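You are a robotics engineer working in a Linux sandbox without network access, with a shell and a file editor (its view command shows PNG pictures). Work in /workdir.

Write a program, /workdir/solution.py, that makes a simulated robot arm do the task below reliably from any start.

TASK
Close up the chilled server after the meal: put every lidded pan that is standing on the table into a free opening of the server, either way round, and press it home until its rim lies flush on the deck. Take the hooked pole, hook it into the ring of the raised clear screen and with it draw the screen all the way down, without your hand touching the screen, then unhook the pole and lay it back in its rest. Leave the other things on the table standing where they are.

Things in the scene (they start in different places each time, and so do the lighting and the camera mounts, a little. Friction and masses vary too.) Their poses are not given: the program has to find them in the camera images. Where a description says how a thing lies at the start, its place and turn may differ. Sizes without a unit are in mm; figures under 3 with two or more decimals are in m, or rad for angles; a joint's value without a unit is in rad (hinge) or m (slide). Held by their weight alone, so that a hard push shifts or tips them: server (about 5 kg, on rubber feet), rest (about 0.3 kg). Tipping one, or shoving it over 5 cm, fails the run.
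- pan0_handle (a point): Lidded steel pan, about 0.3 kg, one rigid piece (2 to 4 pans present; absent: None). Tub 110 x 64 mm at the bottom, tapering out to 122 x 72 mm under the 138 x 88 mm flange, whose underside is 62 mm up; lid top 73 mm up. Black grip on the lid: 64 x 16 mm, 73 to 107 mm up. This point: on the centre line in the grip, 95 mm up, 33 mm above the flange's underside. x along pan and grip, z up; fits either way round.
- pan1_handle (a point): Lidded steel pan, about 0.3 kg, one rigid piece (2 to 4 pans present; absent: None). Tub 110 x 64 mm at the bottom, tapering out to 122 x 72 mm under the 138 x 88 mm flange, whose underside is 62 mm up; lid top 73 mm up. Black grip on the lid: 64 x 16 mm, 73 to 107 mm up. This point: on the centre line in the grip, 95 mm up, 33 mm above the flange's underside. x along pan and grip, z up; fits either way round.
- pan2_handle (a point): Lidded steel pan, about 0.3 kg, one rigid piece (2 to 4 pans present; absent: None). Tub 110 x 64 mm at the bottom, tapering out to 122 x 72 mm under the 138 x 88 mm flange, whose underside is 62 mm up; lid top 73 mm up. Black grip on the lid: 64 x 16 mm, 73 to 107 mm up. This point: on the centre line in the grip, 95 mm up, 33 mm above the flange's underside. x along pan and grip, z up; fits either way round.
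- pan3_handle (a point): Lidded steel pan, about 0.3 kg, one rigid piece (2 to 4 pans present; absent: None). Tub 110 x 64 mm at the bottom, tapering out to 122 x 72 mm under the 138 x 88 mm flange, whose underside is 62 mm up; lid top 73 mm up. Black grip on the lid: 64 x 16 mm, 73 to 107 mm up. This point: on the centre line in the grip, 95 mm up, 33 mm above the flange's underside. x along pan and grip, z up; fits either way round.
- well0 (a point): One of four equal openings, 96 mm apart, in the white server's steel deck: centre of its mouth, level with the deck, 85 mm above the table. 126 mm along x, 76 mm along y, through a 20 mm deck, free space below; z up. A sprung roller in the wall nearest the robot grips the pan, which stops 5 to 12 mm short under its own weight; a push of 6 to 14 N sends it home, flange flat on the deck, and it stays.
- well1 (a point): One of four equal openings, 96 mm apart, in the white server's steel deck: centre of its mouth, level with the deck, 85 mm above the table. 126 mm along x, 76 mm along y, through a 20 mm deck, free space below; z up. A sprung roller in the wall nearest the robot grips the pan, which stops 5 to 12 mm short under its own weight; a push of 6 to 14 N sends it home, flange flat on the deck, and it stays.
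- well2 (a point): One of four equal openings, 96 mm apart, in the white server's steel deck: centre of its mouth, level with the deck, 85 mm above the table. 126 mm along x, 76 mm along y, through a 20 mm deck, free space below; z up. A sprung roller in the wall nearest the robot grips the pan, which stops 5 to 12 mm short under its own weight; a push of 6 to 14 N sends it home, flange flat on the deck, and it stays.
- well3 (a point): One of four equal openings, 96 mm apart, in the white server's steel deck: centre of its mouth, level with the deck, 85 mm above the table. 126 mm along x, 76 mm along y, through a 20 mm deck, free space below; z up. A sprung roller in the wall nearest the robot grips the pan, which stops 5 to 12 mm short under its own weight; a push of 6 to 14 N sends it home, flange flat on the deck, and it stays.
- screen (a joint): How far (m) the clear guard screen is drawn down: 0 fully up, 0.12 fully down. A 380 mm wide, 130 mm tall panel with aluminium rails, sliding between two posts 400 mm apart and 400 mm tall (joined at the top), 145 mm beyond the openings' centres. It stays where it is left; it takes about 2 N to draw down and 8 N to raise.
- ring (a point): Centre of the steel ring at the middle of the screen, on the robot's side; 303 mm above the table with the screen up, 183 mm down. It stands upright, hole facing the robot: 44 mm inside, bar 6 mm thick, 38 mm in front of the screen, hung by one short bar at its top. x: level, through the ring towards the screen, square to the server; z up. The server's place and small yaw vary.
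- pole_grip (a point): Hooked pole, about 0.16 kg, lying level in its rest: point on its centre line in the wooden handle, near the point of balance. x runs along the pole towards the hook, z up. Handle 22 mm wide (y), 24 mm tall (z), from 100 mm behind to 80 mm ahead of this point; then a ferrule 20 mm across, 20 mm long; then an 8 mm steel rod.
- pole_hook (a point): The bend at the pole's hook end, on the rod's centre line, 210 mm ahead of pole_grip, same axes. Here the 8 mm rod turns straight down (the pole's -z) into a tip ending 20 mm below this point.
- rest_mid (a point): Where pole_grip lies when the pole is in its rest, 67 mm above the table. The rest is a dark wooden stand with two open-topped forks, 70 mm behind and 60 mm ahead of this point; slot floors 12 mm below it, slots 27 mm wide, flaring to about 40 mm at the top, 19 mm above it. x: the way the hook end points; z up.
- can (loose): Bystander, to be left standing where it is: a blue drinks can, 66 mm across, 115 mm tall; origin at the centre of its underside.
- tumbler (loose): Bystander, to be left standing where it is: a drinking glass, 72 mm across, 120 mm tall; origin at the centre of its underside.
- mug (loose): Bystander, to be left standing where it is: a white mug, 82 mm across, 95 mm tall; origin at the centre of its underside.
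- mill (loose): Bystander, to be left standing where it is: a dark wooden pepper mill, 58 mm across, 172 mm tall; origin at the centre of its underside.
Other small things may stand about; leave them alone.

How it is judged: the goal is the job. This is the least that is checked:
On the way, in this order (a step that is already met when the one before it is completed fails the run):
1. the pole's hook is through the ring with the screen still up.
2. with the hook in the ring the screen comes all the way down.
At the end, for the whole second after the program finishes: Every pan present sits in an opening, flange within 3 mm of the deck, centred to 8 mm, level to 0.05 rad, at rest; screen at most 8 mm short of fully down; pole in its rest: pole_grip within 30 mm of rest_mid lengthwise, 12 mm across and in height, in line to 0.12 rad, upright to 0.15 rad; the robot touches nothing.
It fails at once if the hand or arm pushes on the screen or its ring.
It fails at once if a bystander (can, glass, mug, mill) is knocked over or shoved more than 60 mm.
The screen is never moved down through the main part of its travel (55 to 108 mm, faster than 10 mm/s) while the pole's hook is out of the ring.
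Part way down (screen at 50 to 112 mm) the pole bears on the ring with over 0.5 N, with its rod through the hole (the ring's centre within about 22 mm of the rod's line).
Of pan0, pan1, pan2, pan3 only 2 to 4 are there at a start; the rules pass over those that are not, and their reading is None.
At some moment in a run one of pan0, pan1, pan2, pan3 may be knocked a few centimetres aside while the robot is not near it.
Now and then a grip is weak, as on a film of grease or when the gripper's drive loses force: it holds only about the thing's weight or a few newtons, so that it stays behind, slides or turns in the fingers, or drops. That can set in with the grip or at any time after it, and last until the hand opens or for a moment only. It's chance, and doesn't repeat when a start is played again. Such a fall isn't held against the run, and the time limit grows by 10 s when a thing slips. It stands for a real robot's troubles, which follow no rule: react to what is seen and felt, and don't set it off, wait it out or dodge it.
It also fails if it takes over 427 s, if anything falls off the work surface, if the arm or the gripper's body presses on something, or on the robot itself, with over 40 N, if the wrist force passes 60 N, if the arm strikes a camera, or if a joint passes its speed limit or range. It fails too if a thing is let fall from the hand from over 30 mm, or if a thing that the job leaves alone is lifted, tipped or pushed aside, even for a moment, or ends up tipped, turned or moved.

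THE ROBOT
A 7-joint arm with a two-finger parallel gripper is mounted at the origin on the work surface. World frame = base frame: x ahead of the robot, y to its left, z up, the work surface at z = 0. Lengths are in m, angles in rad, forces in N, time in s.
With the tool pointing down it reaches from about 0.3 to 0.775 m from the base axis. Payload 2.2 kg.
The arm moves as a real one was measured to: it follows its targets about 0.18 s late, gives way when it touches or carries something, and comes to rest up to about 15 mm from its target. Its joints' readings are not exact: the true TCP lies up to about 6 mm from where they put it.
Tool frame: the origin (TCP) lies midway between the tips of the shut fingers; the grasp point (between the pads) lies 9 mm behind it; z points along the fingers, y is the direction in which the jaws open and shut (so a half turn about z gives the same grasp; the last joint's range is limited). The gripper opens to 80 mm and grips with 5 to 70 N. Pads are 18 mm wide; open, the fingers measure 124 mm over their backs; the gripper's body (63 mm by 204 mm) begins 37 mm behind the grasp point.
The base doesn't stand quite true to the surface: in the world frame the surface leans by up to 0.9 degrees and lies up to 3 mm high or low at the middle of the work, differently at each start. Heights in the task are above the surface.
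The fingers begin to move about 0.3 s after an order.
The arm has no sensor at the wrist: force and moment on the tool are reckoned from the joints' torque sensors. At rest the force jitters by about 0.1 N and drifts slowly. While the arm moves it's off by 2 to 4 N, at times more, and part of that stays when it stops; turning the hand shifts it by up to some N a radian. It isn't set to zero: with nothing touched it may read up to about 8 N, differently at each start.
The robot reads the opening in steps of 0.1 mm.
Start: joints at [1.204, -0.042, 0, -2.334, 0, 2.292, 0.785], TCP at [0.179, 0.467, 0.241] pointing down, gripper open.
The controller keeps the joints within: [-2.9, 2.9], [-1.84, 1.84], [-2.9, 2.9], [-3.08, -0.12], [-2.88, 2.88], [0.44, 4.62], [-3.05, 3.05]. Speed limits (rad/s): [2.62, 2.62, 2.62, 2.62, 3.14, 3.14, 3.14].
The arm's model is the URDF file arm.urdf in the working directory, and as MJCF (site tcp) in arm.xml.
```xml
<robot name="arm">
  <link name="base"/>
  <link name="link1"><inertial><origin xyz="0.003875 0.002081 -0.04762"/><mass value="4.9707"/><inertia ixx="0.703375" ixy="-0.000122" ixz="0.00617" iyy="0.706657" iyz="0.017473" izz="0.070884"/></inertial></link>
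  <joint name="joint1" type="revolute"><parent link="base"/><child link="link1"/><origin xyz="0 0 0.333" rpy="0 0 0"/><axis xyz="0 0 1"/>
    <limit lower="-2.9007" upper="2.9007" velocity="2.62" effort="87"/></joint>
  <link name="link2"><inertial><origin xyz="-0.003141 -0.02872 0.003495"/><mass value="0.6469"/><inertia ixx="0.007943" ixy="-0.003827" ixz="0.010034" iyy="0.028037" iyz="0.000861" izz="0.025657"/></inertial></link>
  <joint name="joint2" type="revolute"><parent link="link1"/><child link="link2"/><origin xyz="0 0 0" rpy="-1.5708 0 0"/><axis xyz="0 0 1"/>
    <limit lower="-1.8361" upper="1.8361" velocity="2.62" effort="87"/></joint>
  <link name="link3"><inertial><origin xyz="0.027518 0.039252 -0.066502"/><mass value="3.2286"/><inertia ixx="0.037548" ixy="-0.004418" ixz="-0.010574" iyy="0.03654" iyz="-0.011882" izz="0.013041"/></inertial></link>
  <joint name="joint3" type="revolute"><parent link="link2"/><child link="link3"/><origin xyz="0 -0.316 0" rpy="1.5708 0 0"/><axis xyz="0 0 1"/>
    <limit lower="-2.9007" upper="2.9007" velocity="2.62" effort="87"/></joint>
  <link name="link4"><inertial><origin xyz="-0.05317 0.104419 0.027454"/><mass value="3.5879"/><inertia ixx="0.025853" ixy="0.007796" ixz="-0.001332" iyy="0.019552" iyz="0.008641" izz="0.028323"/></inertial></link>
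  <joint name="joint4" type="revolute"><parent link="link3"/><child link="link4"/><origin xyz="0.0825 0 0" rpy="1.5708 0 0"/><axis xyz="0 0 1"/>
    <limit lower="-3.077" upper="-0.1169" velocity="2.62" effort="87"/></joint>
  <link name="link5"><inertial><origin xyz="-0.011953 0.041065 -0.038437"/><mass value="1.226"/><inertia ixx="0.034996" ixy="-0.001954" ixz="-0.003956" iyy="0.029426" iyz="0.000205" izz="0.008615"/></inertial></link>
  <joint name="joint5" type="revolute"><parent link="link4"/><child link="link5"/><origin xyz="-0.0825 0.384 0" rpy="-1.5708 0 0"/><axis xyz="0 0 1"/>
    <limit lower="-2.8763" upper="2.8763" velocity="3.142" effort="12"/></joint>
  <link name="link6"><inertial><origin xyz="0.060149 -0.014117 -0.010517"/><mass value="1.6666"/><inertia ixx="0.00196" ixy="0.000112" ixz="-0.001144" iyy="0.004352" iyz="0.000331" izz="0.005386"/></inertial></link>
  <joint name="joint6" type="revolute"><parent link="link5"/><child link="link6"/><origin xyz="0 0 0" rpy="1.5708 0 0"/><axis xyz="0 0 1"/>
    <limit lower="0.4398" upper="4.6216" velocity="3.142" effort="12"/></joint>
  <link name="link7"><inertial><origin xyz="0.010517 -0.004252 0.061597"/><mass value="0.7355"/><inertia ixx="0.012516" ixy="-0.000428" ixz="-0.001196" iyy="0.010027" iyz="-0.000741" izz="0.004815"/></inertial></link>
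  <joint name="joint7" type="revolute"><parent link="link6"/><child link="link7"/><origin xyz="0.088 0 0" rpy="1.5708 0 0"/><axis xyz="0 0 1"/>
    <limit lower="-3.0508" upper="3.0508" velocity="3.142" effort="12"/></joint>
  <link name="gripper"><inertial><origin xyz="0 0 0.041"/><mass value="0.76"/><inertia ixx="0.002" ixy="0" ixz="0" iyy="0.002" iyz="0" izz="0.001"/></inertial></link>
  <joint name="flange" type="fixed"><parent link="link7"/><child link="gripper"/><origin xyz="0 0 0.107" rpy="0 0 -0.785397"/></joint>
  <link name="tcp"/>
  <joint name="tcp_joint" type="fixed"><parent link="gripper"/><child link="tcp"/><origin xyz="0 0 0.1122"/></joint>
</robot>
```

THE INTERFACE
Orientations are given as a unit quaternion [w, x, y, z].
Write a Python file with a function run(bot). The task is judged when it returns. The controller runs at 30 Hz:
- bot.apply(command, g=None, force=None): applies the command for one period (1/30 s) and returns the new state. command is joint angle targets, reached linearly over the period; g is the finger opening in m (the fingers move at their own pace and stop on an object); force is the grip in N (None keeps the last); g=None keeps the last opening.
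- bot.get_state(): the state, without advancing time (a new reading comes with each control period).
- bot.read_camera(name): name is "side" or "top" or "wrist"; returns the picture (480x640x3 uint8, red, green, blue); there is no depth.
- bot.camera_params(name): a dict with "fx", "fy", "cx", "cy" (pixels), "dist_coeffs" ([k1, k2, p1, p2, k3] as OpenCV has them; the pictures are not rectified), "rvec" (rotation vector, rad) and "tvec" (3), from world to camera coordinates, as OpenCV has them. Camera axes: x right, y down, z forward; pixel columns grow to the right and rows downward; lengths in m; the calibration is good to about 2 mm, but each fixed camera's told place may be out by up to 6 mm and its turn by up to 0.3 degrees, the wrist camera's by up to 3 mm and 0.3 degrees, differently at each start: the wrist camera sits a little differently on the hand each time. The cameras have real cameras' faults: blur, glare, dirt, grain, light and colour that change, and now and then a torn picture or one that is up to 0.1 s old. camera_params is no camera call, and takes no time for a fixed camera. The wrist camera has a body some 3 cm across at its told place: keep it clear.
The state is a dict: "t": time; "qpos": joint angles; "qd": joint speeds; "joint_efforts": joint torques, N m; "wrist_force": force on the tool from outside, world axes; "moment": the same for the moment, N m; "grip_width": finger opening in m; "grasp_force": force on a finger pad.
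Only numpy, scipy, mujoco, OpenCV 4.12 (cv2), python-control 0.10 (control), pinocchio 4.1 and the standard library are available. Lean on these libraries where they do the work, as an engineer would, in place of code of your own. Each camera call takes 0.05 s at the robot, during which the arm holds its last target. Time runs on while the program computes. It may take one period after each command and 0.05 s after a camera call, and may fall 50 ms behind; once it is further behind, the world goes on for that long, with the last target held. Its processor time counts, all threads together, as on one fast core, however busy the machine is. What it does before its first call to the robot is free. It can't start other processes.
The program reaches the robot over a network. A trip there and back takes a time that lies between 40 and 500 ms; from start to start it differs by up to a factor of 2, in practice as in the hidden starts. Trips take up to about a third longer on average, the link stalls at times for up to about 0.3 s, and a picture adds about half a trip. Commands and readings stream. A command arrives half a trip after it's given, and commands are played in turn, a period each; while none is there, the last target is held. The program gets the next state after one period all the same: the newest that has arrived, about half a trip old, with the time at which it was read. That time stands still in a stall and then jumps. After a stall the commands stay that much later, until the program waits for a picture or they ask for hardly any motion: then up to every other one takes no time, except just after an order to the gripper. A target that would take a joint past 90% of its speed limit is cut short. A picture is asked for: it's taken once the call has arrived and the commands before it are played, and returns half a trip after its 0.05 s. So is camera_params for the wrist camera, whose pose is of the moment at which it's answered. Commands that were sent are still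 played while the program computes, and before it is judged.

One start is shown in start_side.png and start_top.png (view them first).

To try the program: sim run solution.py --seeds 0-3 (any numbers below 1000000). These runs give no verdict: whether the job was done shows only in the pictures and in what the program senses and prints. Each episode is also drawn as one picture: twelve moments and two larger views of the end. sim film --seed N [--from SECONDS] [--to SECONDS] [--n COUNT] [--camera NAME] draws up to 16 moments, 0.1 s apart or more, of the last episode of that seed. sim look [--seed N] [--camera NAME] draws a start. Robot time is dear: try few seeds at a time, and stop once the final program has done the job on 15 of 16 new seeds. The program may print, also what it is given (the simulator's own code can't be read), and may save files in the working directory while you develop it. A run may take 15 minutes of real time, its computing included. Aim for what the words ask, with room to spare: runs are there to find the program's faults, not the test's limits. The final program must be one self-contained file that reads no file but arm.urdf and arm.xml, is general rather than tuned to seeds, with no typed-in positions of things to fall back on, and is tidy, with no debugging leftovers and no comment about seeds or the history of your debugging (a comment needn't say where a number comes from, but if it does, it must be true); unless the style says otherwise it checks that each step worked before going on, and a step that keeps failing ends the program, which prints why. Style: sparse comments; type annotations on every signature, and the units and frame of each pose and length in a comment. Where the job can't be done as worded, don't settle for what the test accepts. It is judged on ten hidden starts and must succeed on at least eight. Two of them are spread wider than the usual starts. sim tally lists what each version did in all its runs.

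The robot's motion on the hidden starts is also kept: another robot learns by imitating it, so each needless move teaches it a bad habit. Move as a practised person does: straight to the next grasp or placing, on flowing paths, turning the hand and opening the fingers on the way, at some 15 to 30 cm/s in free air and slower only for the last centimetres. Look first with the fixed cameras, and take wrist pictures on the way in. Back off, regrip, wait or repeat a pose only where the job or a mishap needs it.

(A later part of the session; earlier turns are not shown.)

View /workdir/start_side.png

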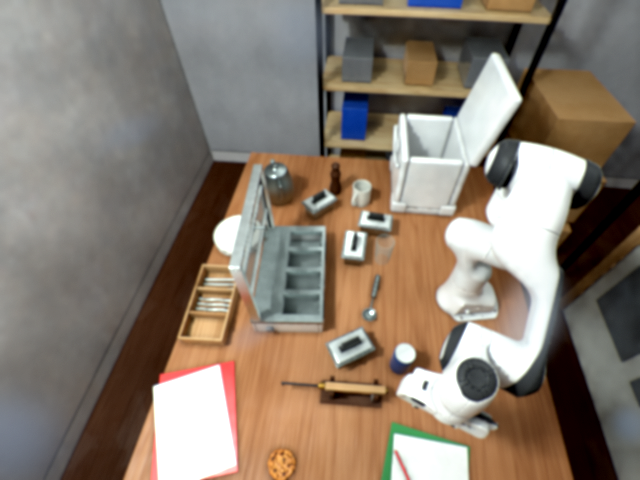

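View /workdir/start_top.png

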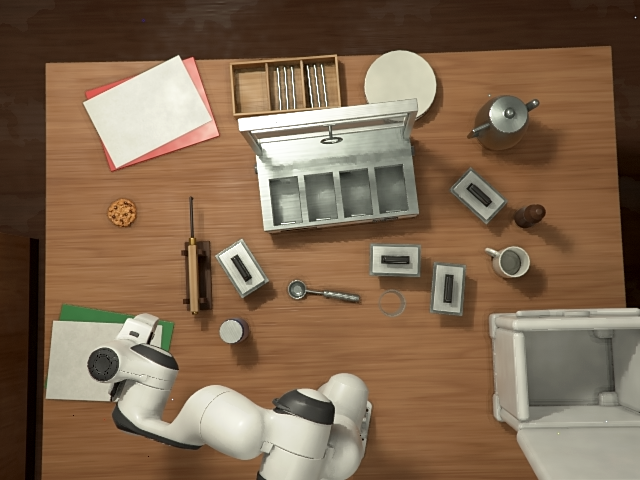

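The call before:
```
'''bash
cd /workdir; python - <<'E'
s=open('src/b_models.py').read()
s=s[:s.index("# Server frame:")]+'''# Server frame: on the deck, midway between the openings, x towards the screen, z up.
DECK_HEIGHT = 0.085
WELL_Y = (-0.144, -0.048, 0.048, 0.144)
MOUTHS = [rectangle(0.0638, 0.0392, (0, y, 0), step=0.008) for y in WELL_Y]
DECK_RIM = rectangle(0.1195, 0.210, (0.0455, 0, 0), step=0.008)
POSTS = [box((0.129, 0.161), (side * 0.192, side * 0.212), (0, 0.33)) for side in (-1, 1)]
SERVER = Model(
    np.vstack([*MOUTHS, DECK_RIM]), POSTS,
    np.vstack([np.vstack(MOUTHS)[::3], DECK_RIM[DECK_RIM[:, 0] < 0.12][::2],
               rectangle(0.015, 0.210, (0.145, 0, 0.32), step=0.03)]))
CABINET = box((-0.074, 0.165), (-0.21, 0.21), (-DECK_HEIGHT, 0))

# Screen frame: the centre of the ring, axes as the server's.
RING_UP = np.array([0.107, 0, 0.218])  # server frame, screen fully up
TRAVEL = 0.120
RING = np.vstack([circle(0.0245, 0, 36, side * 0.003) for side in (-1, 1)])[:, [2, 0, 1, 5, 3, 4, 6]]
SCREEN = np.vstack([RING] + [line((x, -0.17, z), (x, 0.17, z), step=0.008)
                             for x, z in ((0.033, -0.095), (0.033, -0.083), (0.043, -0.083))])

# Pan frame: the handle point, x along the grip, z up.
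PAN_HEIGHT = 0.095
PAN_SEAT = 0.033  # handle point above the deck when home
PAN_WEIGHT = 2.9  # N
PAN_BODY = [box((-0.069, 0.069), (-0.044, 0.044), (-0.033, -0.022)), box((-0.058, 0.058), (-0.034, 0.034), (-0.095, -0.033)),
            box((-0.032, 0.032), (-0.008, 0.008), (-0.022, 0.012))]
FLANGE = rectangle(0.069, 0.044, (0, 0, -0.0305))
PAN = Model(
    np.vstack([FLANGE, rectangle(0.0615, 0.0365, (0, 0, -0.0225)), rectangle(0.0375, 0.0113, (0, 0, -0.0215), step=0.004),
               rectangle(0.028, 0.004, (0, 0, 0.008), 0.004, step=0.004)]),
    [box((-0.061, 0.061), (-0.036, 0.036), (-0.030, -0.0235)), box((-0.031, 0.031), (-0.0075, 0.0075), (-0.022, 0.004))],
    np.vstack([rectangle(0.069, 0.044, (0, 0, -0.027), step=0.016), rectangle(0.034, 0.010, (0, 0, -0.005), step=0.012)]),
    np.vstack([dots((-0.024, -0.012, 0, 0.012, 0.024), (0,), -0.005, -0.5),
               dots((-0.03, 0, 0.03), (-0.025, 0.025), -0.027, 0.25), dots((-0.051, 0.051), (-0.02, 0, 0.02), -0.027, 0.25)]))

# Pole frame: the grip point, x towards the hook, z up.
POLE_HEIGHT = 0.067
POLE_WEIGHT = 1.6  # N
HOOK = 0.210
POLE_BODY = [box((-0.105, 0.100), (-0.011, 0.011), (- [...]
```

View /workdir/data/z.png

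```text
0 2 [ 0.52 -0.49] 2352 0.35 | 1 3 [ 0.57 -0.46] 2877 0.32 | 2 3 [ 0.57 -0.5 ] 2919 0.28 | 3 3 [ 0.49 -0.09] 3010 0.3 | 4 4 [ 0.52 -0.54] 3045 0.29 | 5 2 [ 0.56 -0.5 ] 2457 0.29 | 6 3 [0.5  0.07] 2716 0.3 | 7 4 [ 0.55 -0.56] 2884 0.31 | 8 2 [ 0.57 -0.49] 2485 0.33 | 9 3 [ 0.55 -0.52] 3409 0.34 | 10 3 [ 0.57 -0.48] 2716 0.31 | 11 2 [ 0.5  -0.54] 3402 0.34 | 12 4 [ 0.54 -0.48] 2940 0.37 | 13 4 [ 0.57 -0.5 ] 2618 0.35 | 14 4 [ 0.54 -0.48] 2457 0.38 | 15 2 [ 0.51 -0.52] 2989 0.36 | 16 3 [ 0.58 -0.52] 2842 0.39 | 17 4 [ 0.49 -0.5 ] 2569 0.36 | 18 3 [ 0.58 -0.54] 2814 0.37 | 19 2 [ 0.51 -0.49] 3094 0.38 | 20 2 [ 0.53 -0.53] 2793 0.37 | 21 4 [ 0.55 -0.5 ] 2709 0.39 | 22 3 [ 0.56 -0.47] 2877 0.36 | 23 2 [ 0.58 -0.49] 2933 0.32 | 24 2 [ 0.53 -0.49] 2961 0.34 | 25 2 [ 0.58 -0.5 ] 2800 0.34 | 26 4 [ 0.49 -0.52] 2814 0.35 | 27 4 [ 0.56 -0.45] 2821 0.42 | 28 4 [ 0.58 -0.53] 2534 0.42 | 29 4 [ 0.52 -0.52] 3101 0.39 | 30 3 [ 0.55 -0.49] 2877 0.38 | 31 2 [ 0.52 -0.49] 2863 0.38 | 32 4 [ 0.54 -0.47] 2653 0.37 | 33 3 [ 0.55 -0.55] 3234 0.31 | 34 2 [ 0.55 -0.56] 3311 0.34 | 35 3 [ 0.54 -0.54] 2562 0.37 | 36 2 [ 0.51 -0.52] 2751 0.36 | 37 3 [ 0.53 -0.49] 2870 0.36 | 38 4 [ 0.54 -0.5 ] 3010 0.35 | 39 2 [ 0.55 -0.54] 2226 0.39 |
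```

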